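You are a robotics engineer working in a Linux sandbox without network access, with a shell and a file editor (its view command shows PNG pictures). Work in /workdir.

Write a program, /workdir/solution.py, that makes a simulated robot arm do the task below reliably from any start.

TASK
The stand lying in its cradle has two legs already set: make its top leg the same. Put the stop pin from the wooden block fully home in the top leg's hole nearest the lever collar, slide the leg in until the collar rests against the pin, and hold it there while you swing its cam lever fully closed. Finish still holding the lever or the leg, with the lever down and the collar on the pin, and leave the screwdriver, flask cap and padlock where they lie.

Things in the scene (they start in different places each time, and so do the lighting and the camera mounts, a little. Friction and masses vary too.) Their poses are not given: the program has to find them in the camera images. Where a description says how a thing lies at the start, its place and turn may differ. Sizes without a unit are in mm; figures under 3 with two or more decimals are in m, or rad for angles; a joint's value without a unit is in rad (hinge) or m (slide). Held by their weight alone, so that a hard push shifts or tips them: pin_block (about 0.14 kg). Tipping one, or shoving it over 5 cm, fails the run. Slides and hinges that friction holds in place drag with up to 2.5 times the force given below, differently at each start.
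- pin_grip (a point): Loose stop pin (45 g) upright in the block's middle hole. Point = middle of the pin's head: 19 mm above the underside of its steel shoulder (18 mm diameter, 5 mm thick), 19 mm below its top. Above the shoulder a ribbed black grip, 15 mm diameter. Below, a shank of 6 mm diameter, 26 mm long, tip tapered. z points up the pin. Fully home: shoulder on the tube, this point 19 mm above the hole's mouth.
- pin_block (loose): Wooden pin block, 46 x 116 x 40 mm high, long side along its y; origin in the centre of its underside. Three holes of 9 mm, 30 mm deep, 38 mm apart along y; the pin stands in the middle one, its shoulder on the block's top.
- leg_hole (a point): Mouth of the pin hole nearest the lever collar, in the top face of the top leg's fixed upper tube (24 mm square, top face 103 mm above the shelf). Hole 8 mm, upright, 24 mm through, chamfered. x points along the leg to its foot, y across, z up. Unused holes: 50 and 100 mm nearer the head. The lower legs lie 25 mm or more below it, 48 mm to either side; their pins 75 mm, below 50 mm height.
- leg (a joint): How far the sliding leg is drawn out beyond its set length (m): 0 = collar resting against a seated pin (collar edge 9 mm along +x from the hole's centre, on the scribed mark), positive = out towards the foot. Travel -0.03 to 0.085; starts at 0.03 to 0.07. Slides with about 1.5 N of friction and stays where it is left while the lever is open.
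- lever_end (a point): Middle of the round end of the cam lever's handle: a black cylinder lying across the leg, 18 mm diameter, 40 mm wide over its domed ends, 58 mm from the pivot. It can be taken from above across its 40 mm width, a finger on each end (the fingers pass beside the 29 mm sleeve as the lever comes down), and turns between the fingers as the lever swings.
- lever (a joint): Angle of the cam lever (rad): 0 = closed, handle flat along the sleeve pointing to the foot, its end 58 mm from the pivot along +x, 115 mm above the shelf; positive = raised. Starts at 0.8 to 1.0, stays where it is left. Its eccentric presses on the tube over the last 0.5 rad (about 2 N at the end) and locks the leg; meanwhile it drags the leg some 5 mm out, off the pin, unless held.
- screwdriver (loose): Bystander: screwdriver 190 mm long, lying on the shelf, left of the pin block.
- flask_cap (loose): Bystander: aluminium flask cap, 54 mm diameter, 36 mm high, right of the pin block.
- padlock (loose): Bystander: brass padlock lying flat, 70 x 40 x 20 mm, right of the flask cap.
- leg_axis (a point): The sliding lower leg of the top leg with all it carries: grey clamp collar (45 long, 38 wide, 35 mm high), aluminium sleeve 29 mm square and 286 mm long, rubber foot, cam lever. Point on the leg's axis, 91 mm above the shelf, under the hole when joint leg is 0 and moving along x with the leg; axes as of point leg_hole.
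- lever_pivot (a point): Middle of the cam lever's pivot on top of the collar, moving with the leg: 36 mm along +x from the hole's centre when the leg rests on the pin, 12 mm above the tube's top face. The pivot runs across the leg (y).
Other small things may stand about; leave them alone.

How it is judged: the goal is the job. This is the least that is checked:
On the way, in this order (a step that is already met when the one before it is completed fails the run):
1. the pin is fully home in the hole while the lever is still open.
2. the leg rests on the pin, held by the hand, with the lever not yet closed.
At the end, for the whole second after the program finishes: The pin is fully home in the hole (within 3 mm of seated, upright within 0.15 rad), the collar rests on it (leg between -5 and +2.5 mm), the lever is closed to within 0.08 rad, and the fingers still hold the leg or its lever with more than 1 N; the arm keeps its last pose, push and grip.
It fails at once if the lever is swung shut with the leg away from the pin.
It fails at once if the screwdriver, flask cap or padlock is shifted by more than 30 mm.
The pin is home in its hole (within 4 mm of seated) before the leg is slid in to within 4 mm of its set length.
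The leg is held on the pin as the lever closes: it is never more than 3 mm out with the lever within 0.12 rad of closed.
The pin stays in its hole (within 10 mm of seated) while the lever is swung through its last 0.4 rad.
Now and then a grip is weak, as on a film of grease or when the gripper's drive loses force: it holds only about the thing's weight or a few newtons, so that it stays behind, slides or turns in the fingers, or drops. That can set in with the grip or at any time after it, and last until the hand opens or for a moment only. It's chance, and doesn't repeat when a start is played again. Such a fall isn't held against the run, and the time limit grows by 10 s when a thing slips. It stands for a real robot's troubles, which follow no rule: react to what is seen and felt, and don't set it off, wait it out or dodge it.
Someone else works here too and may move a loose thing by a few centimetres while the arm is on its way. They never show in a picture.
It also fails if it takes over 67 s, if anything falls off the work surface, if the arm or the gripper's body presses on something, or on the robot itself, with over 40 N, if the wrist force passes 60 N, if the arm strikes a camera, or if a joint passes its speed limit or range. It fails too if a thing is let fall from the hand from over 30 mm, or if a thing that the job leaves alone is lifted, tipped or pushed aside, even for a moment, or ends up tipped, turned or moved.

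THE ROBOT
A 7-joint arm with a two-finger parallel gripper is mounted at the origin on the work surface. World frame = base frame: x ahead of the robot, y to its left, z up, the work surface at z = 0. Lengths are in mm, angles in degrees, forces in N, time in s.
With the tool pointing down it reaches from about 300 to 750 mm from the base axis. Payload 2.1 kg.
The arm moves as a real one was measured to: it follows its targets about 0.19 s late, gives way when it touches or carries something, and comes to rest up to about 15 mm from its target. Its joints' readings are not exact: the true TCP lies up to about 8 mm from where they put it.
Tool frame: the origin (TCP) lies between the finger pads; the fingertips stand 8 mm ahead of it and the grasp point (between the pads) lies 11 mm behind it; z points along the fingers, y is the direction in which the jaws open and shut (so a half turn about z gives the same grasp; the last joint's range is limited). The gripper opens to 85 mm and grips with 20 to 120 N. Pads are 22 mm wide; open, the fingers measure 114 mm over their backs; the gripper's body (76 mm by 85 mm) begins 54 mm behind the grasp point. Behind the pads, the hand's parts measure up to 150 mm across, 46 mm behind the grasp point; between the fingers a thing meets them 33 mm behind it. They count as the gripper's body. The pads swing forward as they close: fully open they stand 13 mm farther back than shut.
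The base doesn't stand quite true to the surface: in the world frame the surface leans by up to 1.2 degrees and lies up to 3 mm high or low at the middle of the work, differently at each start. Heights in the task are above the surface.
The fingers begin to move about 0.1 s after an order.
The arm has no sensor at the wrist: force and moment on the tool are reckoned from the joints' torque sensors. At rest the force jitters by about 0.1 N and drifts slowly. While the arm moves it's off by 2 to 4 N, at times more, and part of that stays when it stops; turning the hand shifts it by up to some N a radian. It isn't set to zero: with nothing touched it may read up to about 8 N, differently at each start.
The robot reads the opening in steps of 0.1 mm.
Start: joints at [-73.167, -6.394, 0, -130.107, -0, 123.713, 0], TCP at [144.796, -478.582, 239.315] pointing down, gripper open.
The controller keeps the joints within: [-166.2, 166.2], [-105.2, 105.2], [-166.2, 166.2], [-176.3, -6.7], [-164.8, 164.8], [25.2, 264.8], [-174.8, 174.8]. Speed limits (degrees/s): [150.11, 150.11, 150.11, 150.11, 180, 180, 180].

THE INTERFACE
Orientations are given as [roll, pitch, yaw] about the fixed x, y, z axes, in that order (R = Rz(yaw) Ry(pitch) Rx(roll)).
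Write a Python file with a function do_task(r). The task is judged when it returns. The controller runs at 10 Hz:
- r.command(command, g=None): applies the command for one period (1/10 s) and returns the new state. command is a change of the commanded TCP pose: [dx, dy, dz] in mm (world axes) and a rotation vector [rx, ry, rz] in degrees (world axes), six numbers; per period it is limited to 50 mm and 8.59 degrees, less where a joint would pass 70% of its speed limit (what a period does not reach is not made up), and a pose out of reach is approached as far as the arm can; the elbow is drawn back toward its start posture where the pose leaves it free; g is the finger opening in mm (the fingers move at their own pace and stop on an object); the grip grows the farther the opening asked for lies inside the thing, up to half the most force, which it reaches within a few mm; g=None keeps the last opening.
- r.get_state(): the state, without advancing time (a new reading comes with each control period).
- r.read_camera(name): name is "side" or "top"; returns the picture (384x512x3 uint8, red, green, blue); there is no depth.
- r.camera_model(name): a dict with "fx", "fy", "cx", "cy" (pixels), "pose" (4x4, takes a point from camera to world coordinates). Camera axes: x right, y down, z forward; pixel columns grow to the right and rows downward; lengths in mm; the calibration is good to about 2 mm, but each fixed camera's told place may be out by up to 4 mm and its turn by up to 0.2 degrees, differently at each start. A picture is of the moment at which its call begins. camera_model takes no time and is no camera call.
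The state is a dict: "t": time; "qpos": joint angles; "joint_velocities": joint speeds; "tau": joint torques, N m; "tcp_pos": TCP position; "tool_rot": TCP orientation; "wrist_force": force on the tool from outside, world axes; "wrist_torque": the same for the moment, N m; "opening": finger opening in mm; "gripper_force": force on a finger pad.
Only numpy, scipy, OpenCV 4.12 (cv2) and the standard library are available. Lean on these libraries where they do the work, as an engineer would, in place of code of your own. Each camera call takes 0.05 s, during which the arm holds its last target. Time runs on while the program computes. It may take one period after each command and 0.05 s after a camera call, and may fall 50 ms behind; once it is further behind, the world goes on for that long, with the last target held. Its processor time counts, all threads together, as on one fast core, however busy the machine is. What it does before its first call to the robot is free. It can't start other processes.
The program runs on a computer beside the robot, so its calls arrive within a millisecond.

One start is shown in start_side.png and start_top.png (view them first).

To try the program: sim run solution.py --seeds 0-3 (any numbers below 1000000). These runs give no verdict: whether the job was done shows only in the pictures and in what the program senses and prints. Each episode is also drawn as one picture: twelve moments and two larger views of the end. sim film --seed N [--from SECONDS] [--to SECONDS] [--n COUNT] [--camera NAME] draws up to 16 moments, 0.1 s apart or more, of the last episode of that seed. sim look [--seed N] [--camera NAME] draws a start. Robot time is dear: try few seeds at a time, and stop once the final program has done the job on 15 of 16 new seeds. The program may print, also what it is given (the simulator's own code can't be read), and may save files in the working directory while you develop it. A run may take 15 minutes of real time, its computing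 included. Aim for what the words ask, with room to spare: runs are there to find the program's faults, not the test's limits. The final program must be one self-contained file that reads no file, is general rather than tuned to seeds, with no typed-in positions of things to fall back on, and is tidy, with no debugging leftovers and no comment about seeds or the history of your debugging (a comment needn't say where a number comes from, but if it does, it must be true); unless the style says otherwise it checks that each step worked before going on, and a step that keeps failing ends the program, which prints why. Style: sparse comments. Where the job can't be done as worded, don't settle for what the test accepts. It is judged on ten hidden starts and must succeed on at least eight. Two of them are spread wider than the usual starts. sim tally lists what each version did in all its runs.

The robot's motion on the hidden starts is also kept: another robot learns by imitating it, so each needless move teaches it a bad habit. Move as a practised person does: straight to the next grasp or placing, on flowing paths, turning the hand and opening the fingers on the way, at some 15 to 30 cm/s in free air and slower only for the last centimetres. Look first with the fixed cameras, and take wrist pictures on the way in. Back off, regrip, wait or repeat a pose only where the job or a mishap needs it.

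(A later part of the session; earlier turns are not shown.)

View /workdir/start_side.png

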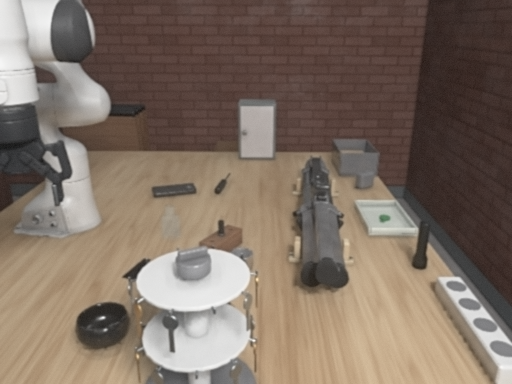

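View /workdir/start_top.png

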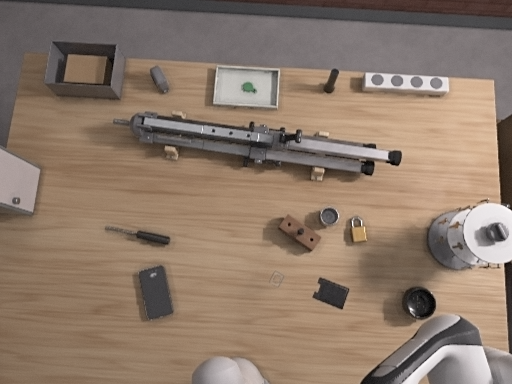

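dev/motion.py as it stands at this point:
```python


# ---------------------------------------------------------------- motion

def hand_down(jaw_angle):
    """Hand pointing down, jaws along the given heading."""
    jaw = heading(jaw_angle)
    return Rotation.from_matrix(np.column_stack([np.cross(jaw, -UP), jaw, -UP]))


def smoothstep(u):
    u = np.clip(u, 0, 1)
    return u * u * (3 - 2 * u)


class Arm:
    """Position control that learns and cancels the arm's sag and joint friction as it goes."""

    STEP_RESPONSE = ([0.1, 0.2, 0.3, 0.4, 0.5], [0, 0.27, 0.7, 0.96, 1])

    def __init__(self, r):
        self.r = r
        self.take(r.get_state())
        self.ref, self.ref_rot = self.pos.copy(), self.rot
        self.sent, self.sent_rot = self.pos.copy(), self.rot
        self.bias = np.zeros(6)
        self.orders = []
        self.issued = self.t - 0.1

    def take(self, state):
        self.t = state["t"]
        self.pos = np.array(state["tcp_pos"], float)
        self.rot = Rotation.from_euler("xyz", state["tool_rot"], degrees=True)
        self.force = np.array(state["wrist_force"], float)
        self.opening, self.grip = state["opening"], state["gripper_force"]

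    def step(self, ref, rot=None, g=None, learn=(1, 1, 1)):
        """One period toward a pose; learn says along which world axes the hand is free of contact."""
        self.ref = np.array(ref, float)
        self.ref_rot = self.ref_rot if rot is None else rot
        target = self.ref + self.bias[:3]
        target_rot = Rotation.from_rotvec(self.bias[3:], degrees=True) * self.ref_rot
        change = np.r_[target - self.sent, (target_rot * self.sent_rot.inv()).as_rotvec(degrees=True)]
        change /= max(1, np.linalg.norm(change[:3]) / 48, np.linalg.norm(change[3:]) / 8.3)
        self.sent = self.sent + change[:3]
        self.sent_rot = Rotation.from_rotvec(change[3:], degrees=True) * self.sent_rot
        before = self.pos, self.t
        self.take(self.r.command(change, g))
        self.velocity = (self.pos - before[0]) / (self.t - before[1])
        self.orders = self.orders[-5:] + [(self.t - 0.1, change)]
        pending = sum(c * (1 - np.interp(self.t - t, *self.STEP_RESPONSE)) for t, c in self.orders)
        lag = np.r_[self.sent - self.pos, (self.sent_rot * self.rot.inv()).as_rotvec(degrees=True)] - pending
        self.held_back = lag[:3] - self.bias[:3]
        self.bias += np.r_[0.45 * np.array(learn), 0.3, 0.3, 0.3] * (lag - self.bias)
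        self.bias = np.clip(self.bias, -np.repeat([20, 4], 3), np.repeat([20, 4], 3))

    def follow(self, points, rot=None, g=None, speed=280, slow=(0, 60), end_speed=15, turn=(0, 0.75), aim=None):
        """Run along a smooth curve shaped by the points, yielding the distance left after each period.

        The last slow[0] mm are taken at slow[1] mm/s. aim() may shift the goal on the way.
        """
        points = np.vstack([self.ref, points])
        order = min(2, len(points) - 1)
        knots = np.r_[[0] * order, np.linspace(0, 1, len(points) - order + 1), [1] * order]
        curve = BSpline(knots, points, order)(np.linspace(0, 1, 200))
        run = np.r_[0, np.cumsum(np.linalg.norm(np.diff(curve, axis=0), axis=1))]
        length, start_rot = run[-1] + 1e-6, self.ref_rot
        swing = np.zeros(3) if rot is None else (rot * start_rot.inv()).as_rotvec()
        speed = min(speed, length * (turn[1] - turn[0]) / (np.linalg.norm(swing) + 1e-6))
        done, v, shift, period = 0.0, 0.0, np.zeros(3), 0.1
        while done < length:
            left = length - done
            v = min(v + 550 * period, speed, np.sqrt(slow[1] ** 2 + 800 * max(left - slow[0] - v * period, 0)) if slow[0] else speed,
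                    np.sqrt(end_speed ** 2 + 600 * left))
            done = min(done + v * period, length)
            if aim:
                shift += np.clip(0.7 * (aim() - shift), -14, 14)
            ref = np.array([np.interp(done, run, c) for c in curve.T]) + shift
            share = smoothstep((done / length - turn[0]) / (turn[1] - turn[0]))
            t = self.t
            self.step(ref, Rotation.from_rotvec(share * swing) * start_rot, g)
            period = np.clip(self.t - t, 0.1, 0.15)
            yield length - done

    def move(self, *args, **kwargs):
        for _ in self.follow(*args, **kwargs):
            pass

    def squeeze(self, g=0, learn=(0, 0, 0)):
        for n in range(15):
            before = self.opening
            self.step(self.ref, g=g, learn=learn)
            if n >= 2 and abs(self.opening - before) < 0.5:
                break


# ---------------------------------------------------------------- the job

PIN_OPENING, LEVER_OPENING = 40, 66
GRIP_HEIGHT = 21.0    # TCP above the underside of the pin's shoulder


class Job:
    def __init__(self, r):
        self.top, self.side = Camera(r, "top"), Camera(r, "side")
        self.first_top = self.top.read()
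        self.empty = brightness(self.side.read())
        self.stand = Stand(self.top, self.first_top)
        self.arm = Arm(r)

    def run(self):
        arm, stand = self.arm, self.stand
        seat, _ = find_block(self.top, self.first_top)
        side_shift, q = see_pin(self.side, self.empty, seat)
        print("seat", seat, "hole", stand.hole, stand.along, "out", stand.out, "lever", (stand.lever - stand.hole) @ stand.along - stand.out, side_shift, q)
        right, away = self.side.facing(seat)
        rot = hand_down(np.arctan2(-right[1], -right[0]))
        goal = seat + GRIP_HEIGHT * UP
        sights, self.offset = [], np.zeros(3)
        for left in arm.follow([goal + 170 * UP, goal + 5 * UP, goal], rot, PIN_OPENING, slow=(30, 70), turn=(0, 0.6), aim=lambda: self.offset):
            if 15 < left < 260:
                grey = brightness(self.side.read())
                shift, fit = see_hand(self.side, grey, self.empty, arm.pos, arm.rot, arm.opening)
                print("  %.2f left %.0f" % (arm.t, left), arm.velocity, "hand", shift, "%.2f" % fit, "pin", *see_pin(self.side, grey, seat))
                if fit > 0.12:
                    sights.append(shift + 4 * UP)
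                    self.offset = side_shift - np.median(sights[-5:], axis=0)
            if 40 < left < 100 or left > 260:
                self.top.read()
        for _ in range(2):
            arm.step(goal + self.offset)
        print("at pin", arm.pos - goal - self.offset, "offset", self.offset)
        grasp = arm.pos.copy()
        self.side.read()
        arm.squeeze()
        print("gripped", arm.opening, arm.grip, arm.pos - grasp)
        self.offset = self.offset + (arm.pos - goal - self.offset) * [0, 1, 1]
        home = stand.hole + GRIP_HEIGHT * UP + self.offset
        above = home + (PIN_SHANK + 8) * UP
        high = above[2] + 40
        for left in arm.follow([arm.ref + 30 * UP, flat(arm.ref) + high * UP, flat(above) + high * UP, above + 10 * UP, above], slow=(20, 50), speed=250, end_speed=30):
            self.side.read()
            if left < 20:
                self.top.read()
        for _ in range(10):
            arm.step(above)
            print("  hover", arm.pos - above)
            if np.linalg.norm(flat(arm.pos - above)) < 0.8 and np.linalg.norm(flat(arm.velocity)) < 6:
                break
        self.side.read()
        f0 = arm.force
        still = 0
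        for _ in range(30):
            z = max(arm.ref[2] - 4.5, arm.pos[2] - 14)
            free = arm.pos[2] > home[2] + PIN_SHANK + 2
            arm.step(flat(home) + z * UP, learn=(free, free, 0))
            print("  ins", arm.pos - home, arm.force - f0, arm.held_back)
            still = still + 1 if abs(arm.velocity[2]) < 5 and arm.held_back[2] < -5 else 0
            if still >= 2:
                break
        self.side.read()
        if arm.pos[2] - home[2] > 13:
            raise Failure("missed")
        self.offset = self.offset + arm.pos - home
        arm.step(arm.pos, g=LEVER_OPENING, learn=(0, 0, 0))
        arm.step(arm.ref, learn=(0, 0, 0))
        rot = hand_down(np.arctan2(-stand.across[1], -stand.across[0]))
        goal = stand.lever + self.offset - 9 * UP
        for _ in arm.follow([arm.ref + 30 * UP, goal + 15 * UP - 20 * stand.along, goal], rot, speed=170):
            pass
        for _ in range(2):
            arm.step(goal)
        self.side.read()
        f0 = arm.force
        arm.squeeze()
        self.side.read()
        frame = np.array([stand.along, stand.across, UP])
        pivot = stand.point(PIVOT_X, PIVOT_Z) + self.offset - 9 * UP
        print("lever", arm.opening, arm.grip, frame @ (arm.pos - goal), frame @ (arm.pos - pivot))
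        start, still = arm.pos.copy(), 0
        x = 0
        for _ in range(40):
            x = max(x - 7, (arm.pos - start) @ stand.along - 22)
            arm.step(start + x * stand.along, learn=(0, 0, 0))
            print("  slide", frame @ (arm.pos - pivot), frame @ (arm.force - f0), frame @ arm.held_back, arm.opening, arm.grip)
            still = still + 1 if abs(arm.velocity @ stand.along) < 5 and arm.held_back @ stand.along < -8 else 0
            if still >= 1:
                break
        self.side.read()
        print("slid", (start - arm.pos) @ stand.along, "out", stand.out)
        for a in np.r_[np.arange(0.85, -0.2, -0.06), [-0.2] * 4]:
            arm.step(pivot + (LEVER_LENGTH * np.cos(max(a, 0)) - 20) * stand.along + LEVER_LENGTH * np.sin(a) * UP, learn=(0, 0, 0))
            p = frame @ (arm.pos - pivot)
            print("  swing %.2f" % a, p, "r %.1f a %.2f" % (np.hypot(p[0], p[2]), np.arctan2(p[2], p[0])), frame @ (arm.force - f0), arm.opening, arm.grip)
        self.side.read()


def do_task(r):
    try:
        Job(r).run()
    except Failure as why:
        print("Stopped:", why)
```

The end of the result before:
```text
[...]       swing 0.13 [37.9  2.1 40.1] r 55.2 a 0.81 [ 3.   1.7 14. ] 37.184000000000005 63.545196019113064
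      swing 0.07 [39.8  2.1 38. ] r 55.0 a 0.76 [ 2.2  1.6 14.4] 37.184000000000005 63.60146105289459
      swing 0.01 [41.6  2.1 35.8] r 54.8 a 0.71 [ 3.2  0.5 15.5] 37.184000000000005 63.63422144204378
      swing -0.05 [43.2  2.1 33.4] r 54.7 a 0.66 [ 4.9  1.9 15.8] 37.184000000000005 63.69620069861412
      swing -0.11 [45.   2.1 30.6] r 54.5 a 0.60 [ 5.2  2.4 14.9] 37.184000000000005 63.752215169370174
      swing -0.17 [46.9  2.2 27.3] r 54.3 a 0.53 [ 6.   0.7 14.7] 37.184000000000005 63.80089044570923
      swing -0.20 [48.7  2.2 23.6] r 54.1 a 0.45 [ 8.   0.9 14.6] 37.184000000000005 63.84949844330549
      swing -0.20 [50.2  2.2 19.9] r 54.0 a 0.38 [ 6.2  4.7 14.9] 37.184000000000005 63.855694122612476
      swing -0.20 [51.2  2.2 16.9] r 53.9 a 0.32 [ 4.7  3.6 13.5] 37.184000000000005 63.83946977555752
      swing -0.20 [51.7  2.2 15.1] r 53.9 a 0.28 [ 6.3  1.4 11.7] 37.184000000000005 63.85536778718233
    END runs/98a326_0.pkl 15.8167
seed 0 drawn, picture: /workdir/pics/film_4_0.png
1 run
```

```bash
cd /workdir; cat > dev/plant.py <<'E'
import numpy as np,pickle
from scipy.spatial.transform import Rotation as Ro
np.set_printoptions(precision=2,suppress=True,linewidth=200)
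DH=[(0,.333,0),(0,0,-90),(0,.316,90),(.0825,0,90),(-.0825,.384,-90),(0,0,90),(.088,0,90)]
TOOL=.107+.155
def frames(q):
    T=np.eye(4);o=[]
    for (a,d,al),t in zip(DH,q):
        ca,sa=np.cos(np.radians(al)),np.sin(np.radians(al));c,s=np.cos(t),np.sin(t)
        T=T@np.array([[c,-s,0,a],[s*ca,c*ca,-sa,-d*sa],[s*sa,c*sa,ca,d*ca],[0,0,0,1]]);o.append(T)
    return np.array(o)
def jac(F,p,n=7):
    J=np.zeros((6,7));J[:3,:n]=np.cross(F[:n,:3,2],p-F[:n,:3,3]).T;J[3:,:n]=F[:n,:3,2].T;return J
def fk(q):
    F=frames(q);return F,F[6,:3,3]+TOOL*F[6,:3,2],F[6,:3,:3]
m=[4.97,.65,3.23,3.59,1.23,1.67,.74+1.0];com=[[.004,.002,-.05],[-.003,-.029,.003],[.028,.039,-.067],[-.053,.104,.027],[-.012,.041,-.038],[.06,-.014,-.011],[.004,0,.125]];I=[.02,.015,.03,.025,.025,.004,.006]
def mass(F):
    M=np.zeros((7,7))
    for i in range(7):
        J=jac(F,F[i,:3,3]+F[i,:3,:3]@com[i],i+1);M+=m[i]*J[:3].T@J[:3]+I[i]*J[3:].T@J[3:]
    return M
def load(f,tmax=99):
    log=pickle.load(open(f,'rb'))[0]
    if 'exp1' in f: L=[(s,p,Ro.from_quat(q)) for s,p,q in log]
    else:
        s0=log[0][3];p=s0['tcp_pos'].copy();R=Ro.from_euler('xyz',s0['tool_rot'],degrees=True);L=[]
        for e in log:
            if e[0]=='cmd': p=p+e[1][:3];R=Ro.from_rotvec(e[1][3:],degrees=True)*R;L.append((e[3],p,R))
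    return [l for l in L if l[0]['t']<tmax]
def ik(q,p,R):
    for _ in range(4):
        F,x,Rm=fk(q);q=q+np.linalg.pinv(jac(F,x))@np.r_[p-x,(R*Ro.from_matrix(Rm).inv()).as_rotvec()]
    return q
if __name__=='__main__':
    for s,p,R in load('data/exp1.pkl')[::30]:
        F,x,Rm=fk(np.radians(s['qpos']));print(Rm.T@(x*1000-s['tcp_pos']),(Ro.from_matrix(Rm).inv()*Ro.from_euler('xyz',s['tool_rot'],degrees=True)).as_rotvec(degrees=True))
E
python3 dev/plant.py; which gcc cc
```

```text
[ -0.    0.  -10.4] [ 0. -0. -0.]
[  0.    0.  -10.4] [ 0. -0. -0.]
[  0.   -0.  -10.4] [ 0. -0. -0.]
[  0.   -0.  -10.4] [ 0. -0.  0.]
[  0.   -0.  -10.4] [-0. -0.  0.]
[  0.   -0.  -10.4] [ 0. -0.  0.]
which: no gcc in (/usr/local/sbin:/usr/local/bin:/usr/sbin:/usr/bin:/sbin:/bin)
which: no cc in (/usr/local/sbin:/usr/local/bin:/usr/sbin:/usr/bin:/sbin:/bin)
```

```bash
cd /workdir; sed -i 's/TOOL=.107+.155/TOOL=.107+.1654/' dev/plant.py; cat > dev/fit.py <<'E'
from plant import *
from scipy.optimize import least_squares
def prep(L):
    t=np.array([l[0]['t'] for l in L]);Q=np.radians([l[0]['qpos'] for l in L]);o=[]
    for k,(s,p,R) in enumerate(L):
        qn=np.array([np.interp(t[k]+.19,t,Q[:,j]) for j in range(7)])
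        qd=ik(qn,p/1000,R);qm=(Q[k]+Q[max(k-1,0)])/2;F,x,_=fk(qm);J=jac(F,x)
        o.append((t[k],qd,J,mass(F),Q[k],jac(*fk(Q[k])[:2])))
    return o
Kq=np.array([40,30,50,25,35,25,10.]);Dq=np.array([4,6,5,5,3,2,1.]);Kx=np.array([400,400,400,15,15,15.]);Dx=np.array([37,37,37,2,2,2.])
x0=np.log(np.r_[[1,1,.8,1,.5,.3,.3],[.5]*7,[.2]*7,1,1,1,1,1,.02,.001,.01])
def mats(P,J,M):
    K=P[:,21,None,None]*np.diag(Kq)+P[:,22,None,None]*(J[:3].T@J[:3]*400)+P[:,23,None,None]*(J[3:].T@J[3:]*15)
    D=P[:,24,None,None]*np.diag(Dq)+P[:,25,None,None]*(J.T*Dx@J)+P[:,7:14,None]*np.eye(7)
    return K,D,M+P[:,14:21,None]*np.eye(7)
dt=.005
def sub(P,K,D,M,q,v,z,qd,ext=0):
    tau=np.einsum('bij,bj->bi',K,qd-q)+ext
    f=P[:,:7];c=f/np.sqrt(v*v+(P[:,27:28])**2)
    A=M+dt*D+dt*c[:,:,None]*np.eye(7)
    b=np.einsum('bij,bj->bi',M,v)+dt*tau
    v=np.linalg.solve(A,b[...,None])[...,0]
    c=f/np.sqrt(v*v+(P[:,27:28])**2)
    v=np.linalg.solve(M+dt*D+dt*c[:,:,None]*np.eye(7),b[...,None])[...,0]
    return q+dt*v,v,z
def sim(X,o):
    P=np.exp(X);B=len(P);q=np.tile(o[0][4],(B,1));v=q*0;z=q*0;qf=q.copy();out=[];T=o[0][0];prev=o[0][1]
    for t,qd,J,M,qm,J2 in o[1:]:
        K,D,Mm=mats(P,J,M);n=int(round((t-T)/dt));T=t
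        for i in range(n):
            u=qd if i>=n-20 else prev
            qf+=(u-qf)*(1-np.exp(-dt/P[:,26:27]))
            q,v,z=sub(P,K,D,Mm,q,v,z,qf)
        prev=qd;e=(q-qm)@J2.T;out.append(np.c_[e[:,:3]*1000,e[:,3:]*150])
    return np.stack(out,1)
if __name__=='__main__':
    O=[prep(load('data/exp1.pkl')),prep(load('runs/98a326_0.pkl',8.6))]
    def res(X): return np.hstack([sim(X,o).reshape(len(X),-1) for o in O]+[(X-x0)*.7])
    def jc(x):
        r=res(np.vstack([x,x+.02*np.eye(len(x))]));return ((r[1:]-r[0])/.02).T
    s=least_squares(lambda x:res(x[None])[0],x0,jc,max_nfev=15,loss='soft_l1',verbose=1)
    print(np.exp(s.x).round(4).tolist());np.save('data/fit.npy',s.x)
    for o in O: print(sim(s.x[None],o)[0].std(0))
E
cd dev; ln -sf ../data ../runs ../looks .; time python3 fit.py
```

```text
The maximum number of function evaluations is exceeded.
Function evaluations 15, initial cost 3.9880e+03, final cost 9.0235e+02, first-order optimality 1.11e+02.
[0.6121, 0.3343, 0.6807, 1.952, 1.3029, 1.9311, 0.4161, 1.3398, 1.1119, 0.4098, 0.2361, 2.2984, 0.2015, 0.5757, 0.2708, 0.5386, 0.5004, 0.4632, 0.397, 0.6525, 0.1646, 1.937, 0.6525, 0.6314, 1.4938, 0.6726, 0.1323, 0.0002, 0.01]
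[2.07 1.05 2.11 0.61 0.59 0.49]
[1.72 1.19 3.33 0.48 0.75 0.41]

real	0m8.610s
user	0m12.067s
sys	0m0.108s
```

```bash
cd /workdir/dev; python3 - <<'E'
s=open('fit.py').read()
s=s.replace("1,1,1,1,1,.02,.001,.01])","1,1,1,1,1,.02,.001,.03,[1]*7,[1]*7,[1]*7])")
s=s.replace("K=P[:,21,None,None]*np.diag(Kq)","K=P[:,21,None,None]*np.diag(Kq)*P[:,29:36,None]")
s=s.replace("+ext\n","+ext+np.log(P[:,36:43])*.5\n")
s=s.replace("f=P[:,:7];","f=P[:,:7]*(1+np.log(P[:,43:50])*np.exp(-abs(v)/.03)*.5).clip(.05);")
s=s.replace("u=qd if i>=n-20 else prev","u=prev+(qd-prev)*np.clip((i-n+21)-P[:,28:29]/dt,0,1)")
s=s.replace("max_nfev=15","max_nfev=60,x_scale=1.0")
s=s.replace("    for o in O: print(","    e=sim(s.x[None],O[0])[0];print(e[::3,:3].T.round(1))\n    for o in O: print(")
s=s.replace("dt=.005","dt=.005")
open('fit.py','w').write(s)
E
time python3 fit.py
```

```text
The maximum number of function evaluations is exceeded.
Function evaluations 60, initial cost 3.2034e+03, final cost 2.7121e+02, first-order optimality 1.43e+00.
[0.8981, 1.3724, 1.7909, 1.2272, 3.0004, 3.0687, 0.1479, 18.5856, 9.8526, 42.7204, 5.5386, 16.9942, 10.0961, 0.116, 1.1569, 0.6473, 2.3331, 0.3404, 0.2197, 0.2057, 0.0177, 3.2025, 0.8375, 0.6103, 0.4027, 0.7631, 0.0437, 0.0008, 0.0703, 1.2547, 0.6949, 2.3831, 0.3937, 1.3246, 1.2384, 0.1222, 0.3576, 5.6029, 9.8987, 0.1496, 0.3802, 0.3612, 1.0714, 2.8784, 0.5125, 1.9402, 0.4209, 1.0011, 1.0273, 0.9687]
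[[-0.1 -0.1 -1.8 -1.7 -0.5 -1.   1.9  1.6  1.4  0.3 -0.1  0.5  0.9  1.1  1.3  1.2  1.   1.1  0.3  0.5  0.5  0.2  0.  -0.1 -0.1 -0.1  0.2  0.4  0.9  0.9  1.   0.7 -0.3 -1.9 -1.  -0.2  0.1 -0.8 -0.
  -0.2 -0.  -0.4 -0.2  0.1 -2.3 -4.2 -0.8  0.9 -1.5 -2.  -0.4  0.2  0.6 -0.1  0.2 -0.3  0.4]
 [ 0.2  1.2  0.9 -0.2 -0.1  0.4  1.3  1.2  1.3  0.1 -0.2  0.4  0.3  0.3  0.3  0.2  0.1  0.1 -0.1  0.1  0.   0.  -0.  -0.   0.2 -0.1 -0.  -0.  -0.  -0.  -0.1  0.1 -0.2 -0.3 -0.1  0.4  0.3 -0.9  0.8
   1.7  0.7  0.5  0.5  0.  -0.1 -1.1 -2.2 -1.4 -0.1  0.5 -0.6 -0.4 -0.4 -2.1 -2.5 -0.5 -0.3]
 [-0.2 -0.8 -2.  -1.4 -0.6 -0.7  1.1  1.2  1.3  0.5  0.4  0.2  0.1  0.2  0.2  0.2  0.1  0.3  0.2  0.3  0.2 -0.  -0.1 -0.2 -0.3 -0.3 -0.1 -0.1  0.4  0.3  0.9  0.3 -0.5 -0.1  0.1  0.   0.   0.4  0.5
   0.7  0.1  0.2 -0.1 -0.2  0.2 -1.4 -2.8  0.2  0.2 -0.2 -0.8 -0.5 -0.1 -0.5  1.9  0.7  0.2]]
[1.05 0.78 0.73 0.23 0.38 0.18]
[1.01 0.71 1.9  0.35 0.5  0.19]

real	0m45.741s
user	1m0.401s
sys	0m0.108s
```

```bash
cd /workdir/dev; cat > surr.py <<'E'
from fit import *
Q0=np.radians([-73.167,-6.394,0,-130.107,0,123.713,0])
class Surr:
    def __init__(s,fs=1):
        s.P=np.exp(np.load('data/fit.npy'))[None];s.P[:,:7]*=fs;s.q=Q0[None].copy();s.v=s.q*0;s.qf=s.q.copy();s.qd=Q0.copy();s.t=0
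        _,x,R=fk(Q0);s.p=x*1000;s.R=Ro.from_matrix(R);s.g=85
    def adv(s,T,prev):
        F,x,_=fk(s.q[0]);K,D,M=mats(s.P,jac(F,x),mass(F))
        for i in range(int(round(T/dt))):
            u=prev+(s.qd-prev)*np.clip(i+1-s.P[0,28]/dt,0,1);s.qf+=(u-s.qf)*(1-np.exp(-dt/s.P[0,26]))
            s.q,s.v,_=sub(s.P,K,D,M,s.q,s.v,0,s.qf)
        s.t+=T
    def command(s,c,g=None):
        s.p=s.p+c[:3];s.R=Ro.from_rotvec(c[3:],degrees=True)*s.R;prev=s.qd
        s.qd=ik(s.qd+.05*(Q0-s.qd),s.p/1000,s.R);s.adv(.1,prev);return s.get_state()
    def read_camera(s,n): s.adv(.05,s.qd)
    def get_state(s):
        _,x,R=fk(s.q[0]);return dict(t=s.t,tcp_pos=x*1000,tool_rot=Ro.from_matrix(R).as_euler('xyz',degrees=True),wrist_force=np.zeros(3),opening=40,gripper_force=0,qpos=np.degrees(s.q[0]))
E
cat > tune.py <<'E'
from surr import *
import sys
src=open('vision.py').read()+open('motion.py').read()
def trial(gain,H,slow,end,verbose=False):
    ns={};exec(src.replace('0.45 * np','%f * np'%gain),ns);UP=ns['UP'];flat=ns['flat'];out=[]
    for pin,hole in (([435,46],[632,109]),([470,-72],[630,129]),([472,-146],[686,-17]),([486,16],[586,-93]),([488,147],[626,46])):
        r=Surr();a=ns['Arm'](r);goal=np.r_[pin,61.]
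        a.move([goal+170*UP,goal+5*UP,goal],ns['hand_down'](np.pi),slow=(30,70));a.step(goal);a.step(goal);e0=a.pos-goal
        for _ in range(4): a.step(goal,learn=(0,0,0))
        home=np.r_[hole,124.];hi=150+H;tr=[]
        for left in a.follow([a.ref+30*UP,flat(a.ref)+hi*UP,flat(home)+hi*UP,flat(home)+(150+H*.4)*UP,home],slow=slow,speed=250,end_speed=end):
            tr.append(np.r_[a.t,a.pos-home])
        tr=np.array(tr);k=tr[:,3].argmax();d=tr[k:][::-1]
        if verbose: print(tr[k:].T.round(1))
        out.append(np.r_[e0,[np.interp(26,d[:,3],d[:,j]) for j in (1,2)],np.interp(26,d[:,3],d[:,0])-tr[0,0]])
    return np.array(out)
if __name__=='__main__':
  for g in (.25,.4,.6):
    for H,slow in ((48,(50,50)),(65,(50,50)),(65,(45,35))):
        o=trial(g,H,slow,35);print(g,H,slow,np.sqrt((o**2).mean(0)),o[:,3])
  trial(.4,65,(50,50),35,True)
E
python3 tune.py
```

```text
0.25 48 (50, 50) [2.2  0.98 4.07 3.5  2.37 2.52] [3.98 3.88 3.2  3.32 3.04]
0.25 65 (50, 50) [2.2  0.98 4.07 3.9  1.89 2.61] [4.93 4.16 3.75 3.22 3.17]
0.25 65 (45, 35) [2.2  0.98 4.07 3.31 1.84 2.75] [4.8  3.55 2.99 2.19 2.33]
0.4 48 (50, 50) [3.52 1.17 4.8  3.18 1.75 2.52] [3.76 3.65 2.89 2.78 2.67]
0.4 65 (50, 50) [3.52 1.17 4.8  3.43 1.32 2.61] [4.14 3.81 3.36 2.84 2.79]
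0.4 65 (45, 35) [3.52 1.17 4.8  2.6  1.41 2.74] [3.5  2.98 2.46 1.46 2.12]
0.6 48 (50, 50) [3.61 0.97 4.96 2.38 1.51 2.51] [2.59 3.32 2.59 1.34 1.46]
0.6 65 (50, 50) [3.61 0.97 4.96 2.58 1.22 2.6 ] [2.71 3.44 2.95 1.64 1.65]
0.6 65 (45, 35) [3.61 0.97 4.96 1.74 1.26 2.72] [2.17 2.51 1.78 0.36 0.87]
[[   5.3    5.4    5.5    5.6    5.7    5.8    5.9    6.     6.1    6.2    6.3    6.4    6.5    6.6    6.7    6.8    6.9    7. ]
 [-107.5  -82.9  -57.6  -34.5  -15.8   -4.     0.2    0.7    0.9    0.8    1.5    3.9    5.4    5.4    4.1    2.5    0.9   -0.2]
 [ -26.7  -18.3  -11.2   -6.8   -4.4   -3.    -3.1   -3.5   -3.4   -2.8   -2.1   -1.3   -1.    -1.1   -1.3   -1.5   -1.5   -1.5]
 [  99.3   97.4   93.1   85.6   75.4   63.4   52.7   46.9   44.9   43.8   42.8   41.1   37.5   32.3   26.    19.8   14.3    9.7]]
[[   5.     5.1    5.2    5.3    5.4    5.5    5.6    5.7    5.8    5.9    6.     6.1    6.2    6.3    6.4    6.5    6.6    6.7    6.8    6.9]
 [-100.9  -85.9  -69.6  -52.6  -36.3  -21.9  -10.1   -2.9   -0.7   -0.5   -0.5   -0.5    1.5    3.7    4.8    4.6    3.6    2.4    1.5    0.9]
 [-109.9  -91.1  -73.1  -54.   -35.8  -20.8   -9.9   -4.6   -4.6   -6.7   -8.1   -7.9   -5.7   -3.2   -1.3   -0.5   -0.6   -0.9   -1.2   -1.2]
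 [  96.4   95.3   93.1   90.5   87.3   82.9   76.8   68.    58.6   51.8   48.2   46.3   45.    42.5   38.    31.7   24.6   17.7   11.6    6.3]]
[[   4.8    4.9    5.     5.1    5.2    5.3    5.4    5.5    5.6    5.7    5.8    5.9    6.     6.1    6.2    6.3    6.4    6.5    6.6    6.7    6.8]
 [-150.6 -130.3 -108.7  -86.   -63.2  -42.   -23.7   -9.6   -1.8   -0.1   -0.5   -1.    -0.8    1.5    3.7    4.5    4.     2.7    1.5    0.7    0.1]
 [ -79.9  -65.6  -53.1  -40.5  -28.8  -18.8  -11.1   -5.9   -4.    -5.    -6.9   -7.9   -7.4   -5.9   -4.1   -2.8   -2.1   -2.    -2.1   -1.9   -1.4]
 [  98.8   98.6   95.7   91.9   88.    84.    79.3   72.6   63.5   54.7   49.1   46.8   45.5   44.5   41.7   36.6   29.7   22.4   15.6    9.7    4.9]]
[[  5.2   5.3   5.4   5.5   5.6   5.7   5.8   5.9   6.    6.1   6.2   6.3   6.4   6.5   6.6   6.7   6.8]
 [-56.4 -41.9 -27.2 -14.4  -6.6  -3.3  -1.9  -1.   -0.1   2.3   4.7   5.4   4.6   2.9   1.3   0.2  -0.3]
 [ 55.9  38.   22.3   9.5   1.5  -1.   -0.4   1.    2.2   2.2   1.1  -0.2  -1.   -1.2  -1.   -0.5  -0.1]
 [102.6  99.5  91.1  79.   64.7  52.5  45.7  44.   44.   43.9  42.8  39.3  33.4  26.2  19.   12.5   6.9]]
[[  5.6   5.7   5.8   5.9   6.    6.1   6.2   6.3   6.4   6.5   6.6   6.7   6.8   6.9   7.    7.1   7.2   7.3]
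 [-83.9 -64.9 -45.4 -27.  -12.1  -3.8  -1.2  -0.9  -0.6  -0.4   1.9   4.2   5.    4.2   2.6   1.   -0.1  -0.6]
 [ 56.3  41.2  27.   13.5   3.7  -0.6  -0.7   1.1   2.7   3.3   2.7   1.4  -0.   -0.9  -1.   -0.6  -0.2   0.1]
 [102.2 100.6  94.3  85.   73.3  60.6  50.6  45.8  45.   44.3  43.7  41.9  38.   32.2  25.3  18.4  12.1   6.6]]
```

```bash
cd /workdir/dev; python3 - <<'E'
s=open('plant.py').read()
s=s.replace("L=[(s,p,Ro.from_quat(q))","L=[(s,p+[.22,-.76,.65],Ro.from_quat(q))").replace("p=s0['tcp_pos'].copy()","p=s0['tcp_pos']+[.22,-.76,.65]")
open('plant.py','w').write(s)
E
cat > fit2.py <<'E'
import sys
from fit import *
O=[prep(load('data/exp1.pkl')),prep(load('runs/98a326_0.pkl',8.6))]
v=sys.argv[1]
W=np.ones(len(x0))*.7
W[7:21]=2
if 'k' in v: W[29:36]=100
if 'b' in v: W[36:43]=100
if 's' in v: W[43:50]=100
def res(X): return np.hstack([sim(X,o).reshape(len(X),-1) for o in O]+[(X-x0)*W])
def jc(x):
    r=res(np.vstack([x,x+.02*np.eye(len(x))]));return ((r[1:]-r[0])/.02).T
def loss(z):
    r=np.array([2*(np.sqrt(1+z)-1),(1+z)**-.5,-.5*(1+z)**-1.5]);n=len(x0);r[0,-n:]=z[-n:];r[1,-n:]=1;r[2,-n:]=0;return r
s=least_squares(lambda x:res(x[None])[0],x0,jc,max_nfev=50,loss=loss,x_scale=1/np.maximum(W,1))
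p=np.exp(s.x);print(v,s.cost,'\n fric',p[:7],'\n visc',p[7:14],'\n arm',p[14:21],'\n K',p[21:26],'tau,eps,delay',p[26:29].tolist(),'\n Kj',p[29:36],'\n bias',s.x[36:43]*.5,'\n strib',s.x[43:]*.5,[sim(s.x[None],o)[0].std(0) for o in O]);np.save(f'data/fit_{v}.npy',s.x)
E
export OMP_NUM_THREADS=1; for v in kbs ks kb k; do python3 fit2.py $v & done; wait
```

```text
kb 970.5414478365697 
 fric [0.61 0.44 0.99 1.72 1.53 2.13 0.41] 
 visc [0.88 0.34 0.47 0.6  3.14 0.38 0.84] 
 arm [0.29 0.69 0.21 0.15 0.14 0.56 0.12] 
 K [2.11 0.75 0.84 2.09 1.  ] tau,eps,delay [0.024724602357643975, 0.00040225007004874355, 0.07824540650031887] 
 Kj [1.   1.   1.   1.   1.   1.01 1.  ] 
 bias [ 0.    0.01  0.   -0.01 -0.   -0.    0.  ] 
 strib [-0.19 -0.33 -0.09  0.82 -0.06  0.29  0.15] [array([2.04, 0.95, 2.01, 0.56, 0.66, 0.49]), array([1.8 , 1.27, 3.15, 0.51, 0.66, 0.49])]
ks 350.631005653311 
 fric [0.66 1.08 0.9  1.43 1.77 2.11 0.64] 
 visc [1.15 0.36 0.45 0.9  2.07 0.44 0.45] 
 arm [0.43 0.6  0.26 0.24 0.11 0.14 0.11] 
 K [2.29 0.94 1.01 2.03 0.89] tau,eps,delay [0.06326500588628026, 0.0015379729753382237, 0.06742425433724566] 
 Kj [1.   1.   1.   0.99 1.   1.   1.  ] 
 bias [-0.21  1.14  0.62 -1.34 -0.26 -0.6   0.18] 
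 strib [ 0. -0.  0. -0. -0.  0.  0.] [array([1.26, 1.01, 0.9 , 0.31, 0.36, 0.39]), array([1.17, 0.81, 2.06, 0.35, 0.41, 0.33])]
kbs 1030.0487434193992 
 fric [0.57 0.48 0.82 2.39 1.61 2.07 0.47] 
 visc [0.58 0.53 0.48 0.37 1.41 0.39 0.36] 
 arm [0.2  0.5  0.19 0.2  0.13 0.22 0.1 ] 
 K [2.34 0.75 0.62 1.85 0.63] tau,eps,delay [0.08599556807048599, 0.00014264647203029944, 0.05740026675672511] 
 Kj [1. 1. 1. 1. 1. 1. 1.] 
 bias [ 0.  0.  0. -0. -0. -0.  0.] 
 strib [-0. -0. -0.  0. -0.  0.  0.] [array([2.08, 1.11, 2.09, 0.56, 0.57, 0.57]), array([1.77, 1.34, 3.13, 0.42, 0.55, 0.41])]
k 338.5081665948407 
 fric [0.65 1.12 0.82 1.76 1.71 1.99 0.59] 
 visc [1.16 0.4  0.51 0.46 2.07 0.53 0.49] 
 arm [0.51 0.59 0.27 0.32 0.11 0.13 0.11] 
 K [2.27 0.93 0.98 1.93 0.85] tau,eps,delay [0.07113312877517457, 0.0004896719352290999, 0.0629011661798602] 
 Kj [1. 1. 1. 1. 1. 1. 1.] 
 bias [-0.24  1.11  0.67 -1.37 -0.26 -0.55  0.18] 
 strib [ 0.28 -0.19  0.5  -0.42  0.02  0.    0.09] [array([1.23, 0.97, 0.92, 0.3 , 0.36, 0.38]), array([1.19, 0.79, 2.09, 0.32, 0.4 , 0.36])]
```

```bash
cd /workdir/dev; python3 - <<'E'
s=open('motion.py').read()
a=s.index("class Arm:");b=s.index("    def follow(")
s=s[:a]+'''def jacobian(q):
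    """Of the TCP, in metres and radians."""
    links = ((0, 0.333, 0), (0, 0, -90), (0, 0.316, 90), (0.0825, 0, 90), (-0.0825, 0.384, -90), (0, 0, 90), (0.088, 0, 90))
    rot, pos, axes, origins = Rotation.identity(), np.zeros(3), [], []
    for (a, d, twist), angle in zip(links, q):
        pos = pos + rot.apply(a * EX)
        rot = rot * Rotation.from_euler("XZ", [twist, angle], degrees=True)
        pos = pos + rot.apply(d * UP)
        axes.append(rot.apply(UP))
        origins.append(pos)
    tcp = pos + 0.2724 * axes[-1]
    return np.hstack([np.cross(axes, tcp - np.array(origins)), axes]).T


class Arm:
    """Position control that allows for joint friction and learns the arm's sag as it goes."""

    STEP_RESPONSE = ([0.1, 0.2, 0.3, 0.4, 0.5], [0, 0.27, 0.7, 0.96, 1])
    JOINT_STIFFNESS = np.diag([92, 69, 115, 57, 80, 57, 23])
    TOOL_STIFFNESS = np.diag([380, 380, 380, 15, 15, 15])
    JOINT_FRICTION = np.array([0.65, 1.1, 0.9, 1.45, 1.75, 2.1, 0.6])
    TO_SI = np.repeat([0.001, np.pi / 180], 3)

    def __init__(self, r):
        self.r = r
        self.take(r.get_state())
        self.ref, self.ref_rot = self.pos.copy(), self.rot
        self.sent, self.sent_rot = self.pos.copy(), self.rot
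        self.bias, self.boost, self.error = np.zeros((3, 6))
        self.orders = []

    def take(self, state):
        self.t, self.q = state["t"], state["qpos"]
        self.pos = np.array(state["tcp_pos"], float)
        self.rot = Rotation.from_euler("xyz", state["tool_rot"], degrees=True)
        self.force = np.array(state["wrist_force"], float)
        self.opening, self.grip = state["opening"], state["gripper_force"]

    def friction_boost(self, twist):
        """The lead on the target that joint friction uses up when moving with this twist."""
        jac = jacobian(self.q)
        torque = self.JOINT_FRICTION * np.tanh(np.linalg.pinv(jac) @ (twist * self.TO_SI) / EPS)
        return FF * jac @ np.linalg.solve(self.JOINT_STIFFNESS + jac.T @ self.TOOL_STIFFNESS @ jac, torque) / self.TO_SI

    def step(self, ref, rot=None, g=None, learn=(1, 1, 1)):
        """One period toward a pose; learn says along which world axes the hand is free of contact."""
        rot = self.ref_rot if rot is None else rot
        free = np.r_[learn, 1, 1, 1]
        advance = np.r_[ref - self.ref, (rot * self.ref_rot.inv()).as_rotvec(degrees=True)]
        self.ref, self.ref_rot = np.array(ref, float), rot
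        boost = self.friction_boost(10 * advance + KE * free * self.error)
        lead = self.bias + boost
        target_rot = Rotation.from_rotvec(lead[3:], degrees=True) * rot
        change = np.r_[self.ref + lead[:3] - self.sent, (target_rot * self.sent_rot.inv()).as_rotvec(degrees=True)]
        change /= max(1, np.linalg.norm(change[:3]) / 48, np.linalg.norm(change[3:]) / 8.3)
        self.sent = self.sent + change[:3]
        self.sent_rot = Rotation.from_rotvec(change[3:], degrees=True) * self.sent_rot
        pos, t = self.pos, self.t
        self.take(self.r.command(change, g))
        self.velocity = (self.pos - pos) / (self.t - t)
        self.orders = self.orders[-5:] + [(self.t - 0.1, change - boost + self.boost)]
        self.boost = boost
        pending = sum(c * (1 - np.interp(self.t - t, *self.STEP_RESPONSE)) for t, c in self.orders)
        lag = np.r_[self.sent - self.pos, (self.sent_rot * self.rot.inv()).as_rotvec(degrees=True)]
        self.error = lag - pending - lead
        self.held_back = self.error[:3]
        gain = GAIN / (1 + (np.linalg.norm(self.velocity) / VG) ** 2)
        limit = np.repeat([20, 4], 3)
        self.bias = np.clip(self.bias + gain * free * self.error, -limit, limit)

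'''+s[b:]
s=s.replace("def hand_down","EPS, FF, KE, GAIN, VG = 0.02, 0.9, 1, 0.4, 120\n\n\ndef hand_down")
open('motion.py','w').write(s)
s=open('surr.py').read()
s=s.replace("fs=1)","fs=1,m='ks')").replace("'data/fit.npy'","f'data/fit_{m}.npy'")
open('surr.py','w').write(s)
E
cp data/fit.npy data/fit_u.npy
cat > tune.py <<'E'
from surr import *
import sys
from multiprocessing import Pool
src=open('vision.py').read()+open('motion.py').read()
def trial(kw,H=60,slow=(50,50),end=35,verbose=False):
    ns={};exec(src,ns);ns.update(kw);UP=ns['UP'];flat=ns['flat'];out=[]
    for (pin,hole),(fs,mm) in zip((([435,46],[632,109]),([470,-72],[630,129]),([472,-146],[686,-17]),([486,16],[586,-93]),([488,147],[626,46]),([430,-40],[600,60])),((1,'ks'),(.75,'k'),(1.25,'ks'),(1,'k'),(1,'ks'),(1,'u'))):
        r=Surr(fs,mm);a=ns['Arm'](r);goal=np.r_[pin,61.]
        a.move([goal+170*UP,goal+5*UP,goal],ns['hand_down'](np.pi),slow=(30,70));a.step(goal);a.step(goal);e0=a.pos-goal
        for _ in range(4): a.step(goal,learn=(0,0,0))
        home=np.r_[hole,124.];hi=150+H;tr=[]
        for left in a.follow([a.ref+30*UP,flat(a.ref)+hi*UP,flat(home)+hi*UP,flat(home)+(150+H*.4)*UP,home],slow=slow,speed=250,end_speed=end):
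            tr.append(np.r_[a.t,a.pos-home])
        tr=np.array(tr);k=tr[:,3].argmax();d=tr[k:][::-1]
        if verbose: print(tr[k+3:,1:].T.round(1))
        out.append(np.r_[e0,[np.interp(26,d[:,3],d[:,j]) for j in (1,2)],np.interp(26,d[:,3],d[:,0])-tr[0,0]])
    return np.array(out)
if __name__=='__main__':
  K=[dict(FF=f,GAIN=g,VG=v,KE=k,EPS=e) for f,g,v,k,e in [(0,.4,120,0,.02),(0,.6,80,0,.02),(.9,.4,120,0,.02),(.9,.4,120,2,.02),(.9,.4,60,1,.02),(.9,.25,120,1,.02),(.9,.6,120,1,.02),(.9,.4,250,1,.02),(.9,.4,120,1,.007),(.9,.4,120,1,.05),(.6,.4,120,1,.02),(1.2,.4,120,1,.02)]]
  for k,o in zip(K,Pool(4).map(trial,K)): print(k,np.sqrt((o**2).mean(0)),o[:,3])
  trial({},verbose=True)
E
OMP_NUM_THREADS=1 python3 tune.py
```

```text
{'FF': 0, 'GAIN': 0.4, 'VG': 120, 'KE': 0, 'EPS': 0.02} [1.9  1.26 3.22 3.17 0.8  2.59] [3.33 3.24 2.26 3.47 3.11 3.48]
{'FF': 0, 'GAIN': 0.6, 'VG': 80, 'KE': 0, 'EPS': 0.02} [2.09 1.32 3.16 3.15 0.8  2.58] [3.11 3.11 2.08 3.5  3.32 3.53]
{'FF': 0.9, 'GAIN': 0.4, 'VG': 120, 'KE': 0, 'EPS': 0.02} [3.74 1.55 3.64 2.91 0.61 2.55] [3.37 2.21 3.49 2.65 2.6  2.91]
{'FF': 0.9, 'GAIN': 0.4, 'VG': 120, 'KE': 2, 'EPS': 0.02} [3.38 1.23 2.87 2.82 0.7  2.55] [3.17 2.17 3.62 2.49 2.48 2.76]
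{'FF': 0.9, 'GAIN': 0.4, 'VG': 60, 'KE': 1, 'EPS': 0.02} [4.84 0.94 2.15 2.05 0.67 2.53] [2.53 1.84 1.09 2.12 2.04 2.36]
{'FF': 0.9, 'GAIN': 0.25, 'VG': 120, 'KE': 1, 'EPS': 0.02} [4.68 0.9  2.57 2.55 0.99 2.53] [3.21 2.37 2.27 2.42 2.25 2.68]
{'FF': 0.9, 'GAIN': 0.6, 'VG': 120, 'KE': 1, 'EPS': 0.02} [2.43 2.02 3.86 3.03 0.81 2.56] [3.21 2.24 4.06 2.64 2.79 2.92]
{'FF': 0.9, 'GAIN': 0.4, 'VG': 250, 'KE': 1, 'EPS': 0.02} [1.77 1.98 4.2  3.42 0.98 2.56] [4.18 2.7  4.35 2.95 2.8  3.14]
{'FF': 0.9, 'GAIN': 0.4, 'VG': 120, 'KE': 1, 'EPS': 0.007} [2.9  1.25 3.16 2.8  0.73 2.55] [3.3  2.16 3.48 2.49 2.45 2.7 ]
{'FF': 0.9, 'GAIN': 0.4, 'VG': 120, 'KE': 1, 'EPS': 0.05} [3.7  1.32 3.26 3.12 0.59 2.55] [3.39 2.49 3.66 2.89 2.93 3.19]
{'FF': 0.6, 'GAIN': 0.4, 'VG': 120, 'KE': 1, 'EPS': 0.02} [3.25 1.25 3.19 3.28 0.72 2.56] [3.67 2.9  3.42 3.11 3.21 3.34]
{'FF': 1.2, 'GAIN': 0.4, 'VG': 120, 'KE': 1, 'EPS': 0.02} [3.61 1.52 3.26 2.16 0.49 2.54] [2.81 1.3  2.9  1.82 1.58 2.07]
[[-31.3 -14.8  -6.   -3.7  -2.1  -0.7   0.5   1.6   2.6   3.4   3.6   3.2   2.5   1.8   1.1]
 [ -5.6  -3.1  -2.4  -2.9  -3.2  -3.3  -2.4  -1.3  -0.6  -0.1   0.3   0.2  -0.1  -0.3  -0.3]
 [ 85.5  77.3  65.6  54.2  46.5  42.7  40.4  38.3  36.2  33.5  29.5  24.1  17.9  11.8   6.1]]
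[[-47.  -32.9 -20.   -8.6  -3.9  -1.7  -0.2   0.9   1.7   2.1   2.4   2.5   2.3   2.    1.6   1.3]
 [-48.8 -31.8 -18.1  -8.3  -4.1  -3.4  -4.8  -5.9  -5.7  -4.2  -2.3  -0.7   0.2   0.2  -0.3  -0.7]
 [ 89.   86.3  82.2  75.8  65.5  54.8  47.1  42.4  39.6  37.5  35.1  31.7  27.2  21.8  16.1  10.4]]
[[-56.9 -38.2 -21.9  -8.1  -3.5  -3.9  -4.6  -4.   -2.3  -0.5   1.1   2.3   3.3   3.9   4.    3.5]
 [-25.1 -15.1  -7.8  -3.2  -1.9  -3.1  -4.9  -5.7  -5.   -3.6  -2.2  -1.4  -1.3  -1.2  -1.2  -1.2]
 [ 89.5  86.   81.2  73.7  62.4  52.2  45.9  42.8  41.1  39.2  36.3  32.1  26.9  21.1  15.1   9.2]]
[[-8.  -4.8 -3.7 -2.6 -1.3 -0.   1.1  2.   2.5  2.6  2.4  2.1  1.7]
 [ 5.8 -0.4 -1.2  0.7  2.7  3.6  3.1  1.7  0.2 -0.8 -1.2 -1.1 -0.7]
 [77.3 65.1 54.1 47.2 43.9 42.2 40.5 37.8 33.6 28.1 21.9 15.7 10. ]]
[[-20.   -8.2  -4.4  -3.5  -2.7  -1.8  -0.7   0.5   1.6   2.4   2.6   2.3   1.8   1.3]
 [ 10.6   2.6  -0.8  -0.1   1.9   3.4   3.8   3.1   2.    0.9   0.3   0.1   0.1   0.2]
 [ 83.5  74.3  62.8  52.8  46.9  44.   42.3  40.4  37.3  32.7  26.9  20.6  14.5   9. ]]
[[-23.2  -9.5  -4.5  -3.4  -2.7  -1.4  -0.    1.3   2.4   3.    3.    2.5   1.9   1.3]
 [ -6.1  -0.7  -0.7  -2.4  -3.9  -4.4  -3.7  -2.3  -0.9  -0.1  -0.   -0.3  -0.6  -0.8]
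 [ 83.6  75.4  63.5  52.1  44.8  41.2  39.3  37.7  35.6  32.2  27.4  21.7  15.6   9.7]]
```

```bash
cd /workdir/dev; python3 - <<'E'
s=open('motion.py').read()
a=s.index("            v = min(v + 550");b=s.index("            done = min(done")
s=s[:a]+"            v = min(v + 550 * period, speed, end_speed + max(left - slow, 0) / TAU)\n"+s[b:]
s=s.replace("slow=(0, 60), end_speed=15","slow=0, end_speed=30").replace("EPS, FF, KE, GAIN, VG = 0.02,","TAU, LAGX, EPS, FF, KE, GAIN, VG = 0.4, 0.0, 0.02,")
s=s.replace("np.interp(self.t - t, *self.STEP_RESPONSE))","np.interp((self.t - t) / np.array([1 + LAGX, 1, 1, 1, 1, 1]), *self.STEP_RESPONSE))")
open('motion.py','w').write(s)
s=open('tune.py').read()
s=s.replace("H=60,slow=(50,50),end=35,","").replace("out=[]","out=[];H=kw.get('H',60);slow=kw.get('slow',34);end=kw.get('end',35)").replace(",slow=(30,70)","")
a=s.index("  K=[");b=s.index("  for k,o")
s=s[:a]+"  K=eval(sys.argv[1])\n"+s[b:]
s=s.replace("trial({},","trial(K[-1],")
open('tune.py','w').write(s)
E
OMP_NUM_THREADS=1 python3 tune.py "[dict(FF=f,LAGX=l,TAU=t,GAIN=g) for f in (0,.9) for l in (0,.25) for t in (.3,.45) for g in (.3,.5)]"
```

```text
{'FF': 0, 'LAGX': 0, 'TAU': 0.3, 'GAIN': 0.3} [6.92 1.57 1.43 1.31 1.84 2.32] [-0.37  1.5  -1.8   1.44  0.63  1.49]
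{'FF': 0, 'LAGX': 0, 'TAU': 0.3, 'GAIN': 0.5} [5.35 1.54 1.88 2.88 0.91 2.33] [1.15 3.26 2.27 3.15 2.8  3.85]
{'FF': 0, 'LAGX': 0, 'TAU': 0.45, 'GAIN': 0.3} [4.23 1.17 1.4  2.67 0.78 2.52] [2.99 3.07 1.15 2.98 1.88 3.28]
{'FF': 0, 'LAGX': 0, 'TAU': 0.45, 'GAIN': 0.5} [2.61 1.72 1.57 3.95 0.65 2.51] [4.35 3.42 4.23 3.73 3.59 4.3 ]
{'FF': 0, 'LAGX': 0.25, 'TAU': 0.3, 'GAIN': 0.3} [11.95  1.68  1.42  3.49  1.9   2.32] [-4.02 -2.46 -5.71 -1.15 -2.85 -2.95]
{'FF': 0, 'LAGX': 0.25, 'TAU': 0.3, 'GAIN': 0.5} [10.65  1.65  1.76  1.68  1.21  2.33] [-2.08 -1.47 -2.74  0.24 -1.5  -0.81]
{'FF': 0, 'LAGX': 0.25, 'TAU': 0.45, 'GAIN': 0.3} [8.01 1.31 1.45 1.78 0.74 2.49] [-1.38 -0.3  -3.66  0.64 -1.59 -0.84]
{'FF': 0, 'LAGX': 0.25, 'TAU': 0.45, 'GAIN': 0.5} [5.6  1.88 1.53 0.88 0.44 2.5 ] [ 0.34  0.55 -0.95  1.52 -0.12  0.99]
{'FF': 0.9, 'LAGX': 0, 'TAU': 0.3, 'GAIN': 0.3} [5.94 2.17 1.75 2.18 4.35 2.03] [-1.24  0.36 -2.81 -0.97 -2.87 -3.13]
{'FF': 0.9, 'LAGX': 0, 'TAU': 0.3, 'GAIN': 0.5} [4.9  1.76 1.59 2.8  4.93 1.97] [-1.45  0.22 -3.33 -2.28 -3.7  -3.84]
{'FF': 0.9, 'LAGX': 0, 'TAU': 0.45, 'GAIN': 0.3} [4.06 1.06 1.04 2.05 1.13 2.42] [2.62 2.58 1.59 1.98 0.46 2.23]
{'FF': 0.9, 'LAGX': 0, 'TAU': 0.45, 'GAIN': 0.5} [2.6  1.76 1.59 2.41 0.33 2.44] [2.93 2.11 3.02 1.96 0.94 2.85]
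{'FF': 0.9, 'LAGX': 0.25, 'TAU': 0.3, 'GAIN': 0.3} [10.04  2.21  1.4   4.89  4.14  2.09] [-5.59 -3.38 -4.96 -2.53 -4.54 -7.04]
{'FF': 0.9, 'LAGX': 0.25, 'TAU': 0.3, 'GAIN': 0.5} [9.   1.85 1.21 5.71 4.4  2.1 ] [-7.5  -4.29 -3.65 -2.22 -3.65 -9.46]
{'FF': 0.9, 'LAGX': 0.25, 'TAU': 0.45, 'GAIN': 0.3} [6.62 1.15 1.34 2.12 1.16 2.41] [-1.92 -0.5  -3.19 -0.81 -2.9  -1.97]
{'FF': 0.9, 'LAGX': 0.25, 'TAU': 0.45, 'GAIN': 0.5} [4.83 1.95 1.65 1.8  0.36 2.44] [-1.65 -2.14 -2.07 -1.29 -2.23 -1.11]
[[-33.3 -16.6 -10.9  -9.8  -8.6  -7.4  -5.7  -4.   -3.   -2.   -1.2  -0.7  -0.3   0.1   0.5   0.7]
 [ -4.8  -2.1  -2.7  -3.7  -4.   -3.7  -2.5  -1.   -0.1   0.1  -0.1  -0.1  -0.2  -0.3  -0.4  -0.4]
 [ 85.   74.4  59.7  46.5  38.1  33.9  32.2  31.2  29.5  27.2  24.2  20.5  16.3  12.1   8.1   4.5]]
[[-50.  -35.8 -22.7 -12.6  -8.1  -5.8  -4.2  -3.2  -2.7  -2.5  -2.4  -2.1  -1.6  -1.2  -0.8  -0.3   0.1   0.1]
 [-49.  -31.1 -16.   -6.5  -3.2  -3.8  -5.6  -6.6  -6.   -4.1  -1.8  -0.2   0.4   0.3  -0.2  -0.8  -1.1  -0.9]
 [ 88.5  85.9  81.4  73.1  60.6  48.2  39.2  33.4  30.3  28.7  27.5  25.7  23.1  19.6  15.5  11.2   7.2   3.5]]
[[-60.8 -41.8 -25.3 -15.5 -13.9 -13.1 -11.5  -9.1  -6.3  -4.2  -3.   -2.1  -1.3  -0.8  -0.4   0.    0.4]
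 [-24.9 -14.1  -6.   -1.8  -1.8  -3.8  -5.7  -6.1  -4.9  -2.8  -1.1  -0.3  -0.4  -0.6  -0.7  -0.8  -0.8]
 [ 89.1  85.7  80.   69.1  55.8  45.1  38.   34.3  32.8  31.3  29.   26.   22.2  17.9  13.7   9.8   6.3]]
[[-11.4  -9.2  -7.9  -6.5  -5.1  -3.9  -2.8  -2.   -1.5  -1.   -0.6  -0.2   0.3   0.8]
 [  3.9  -1.3  -1.2   0.9   3.    3.8   3.4   2.2   0.8  -0.2  -0.6  -0.5  -0.3  -0.1]
 [ 73.   58.4  46.3  38.8  35.   33.3  32.1  30.3  27.4  23.6  19.2  14.9  10.9   7.3]]
[[-20.8 -12.9 -10.6  -9.6  -8.7  -7.6  -5.9  -4.3  -3.2  -2.3  -1.7  -1.2  -0.8  -0.3   0.2]
 [  8.6   0.1  -2.1  -0.4   2.2   3.8   4.    3.    1.5   0.4  -0.2  -0.2   0.    0.2   0.2]
 [ 81.5  68.7  54.9  44.2  37.9  34.7  33.5  32.3  30.   26.5  22.3  17.8  13.6   9.9   6.5]]
[[-42.  -23.2 -13.8 -11.8 -11.1 -10.   -8.   -5.5  -3.4  -2.2  -1.3  -0.5   0.1   0.5   1.    1.4]
 [-15.6  -4.6  -0.3  -1.1  -3.1  -4.6  -4.7  -3.5  -1.7  -0.1   0.5   0.3  -0.4  -1.   -1.2  -1.1]
 [ 88.   82.   69.8  55.1  43.2  35.9  32.6  31.7  31.1  29.4  26.8  23.3  19.3  15.   10.8   6.8]]
```

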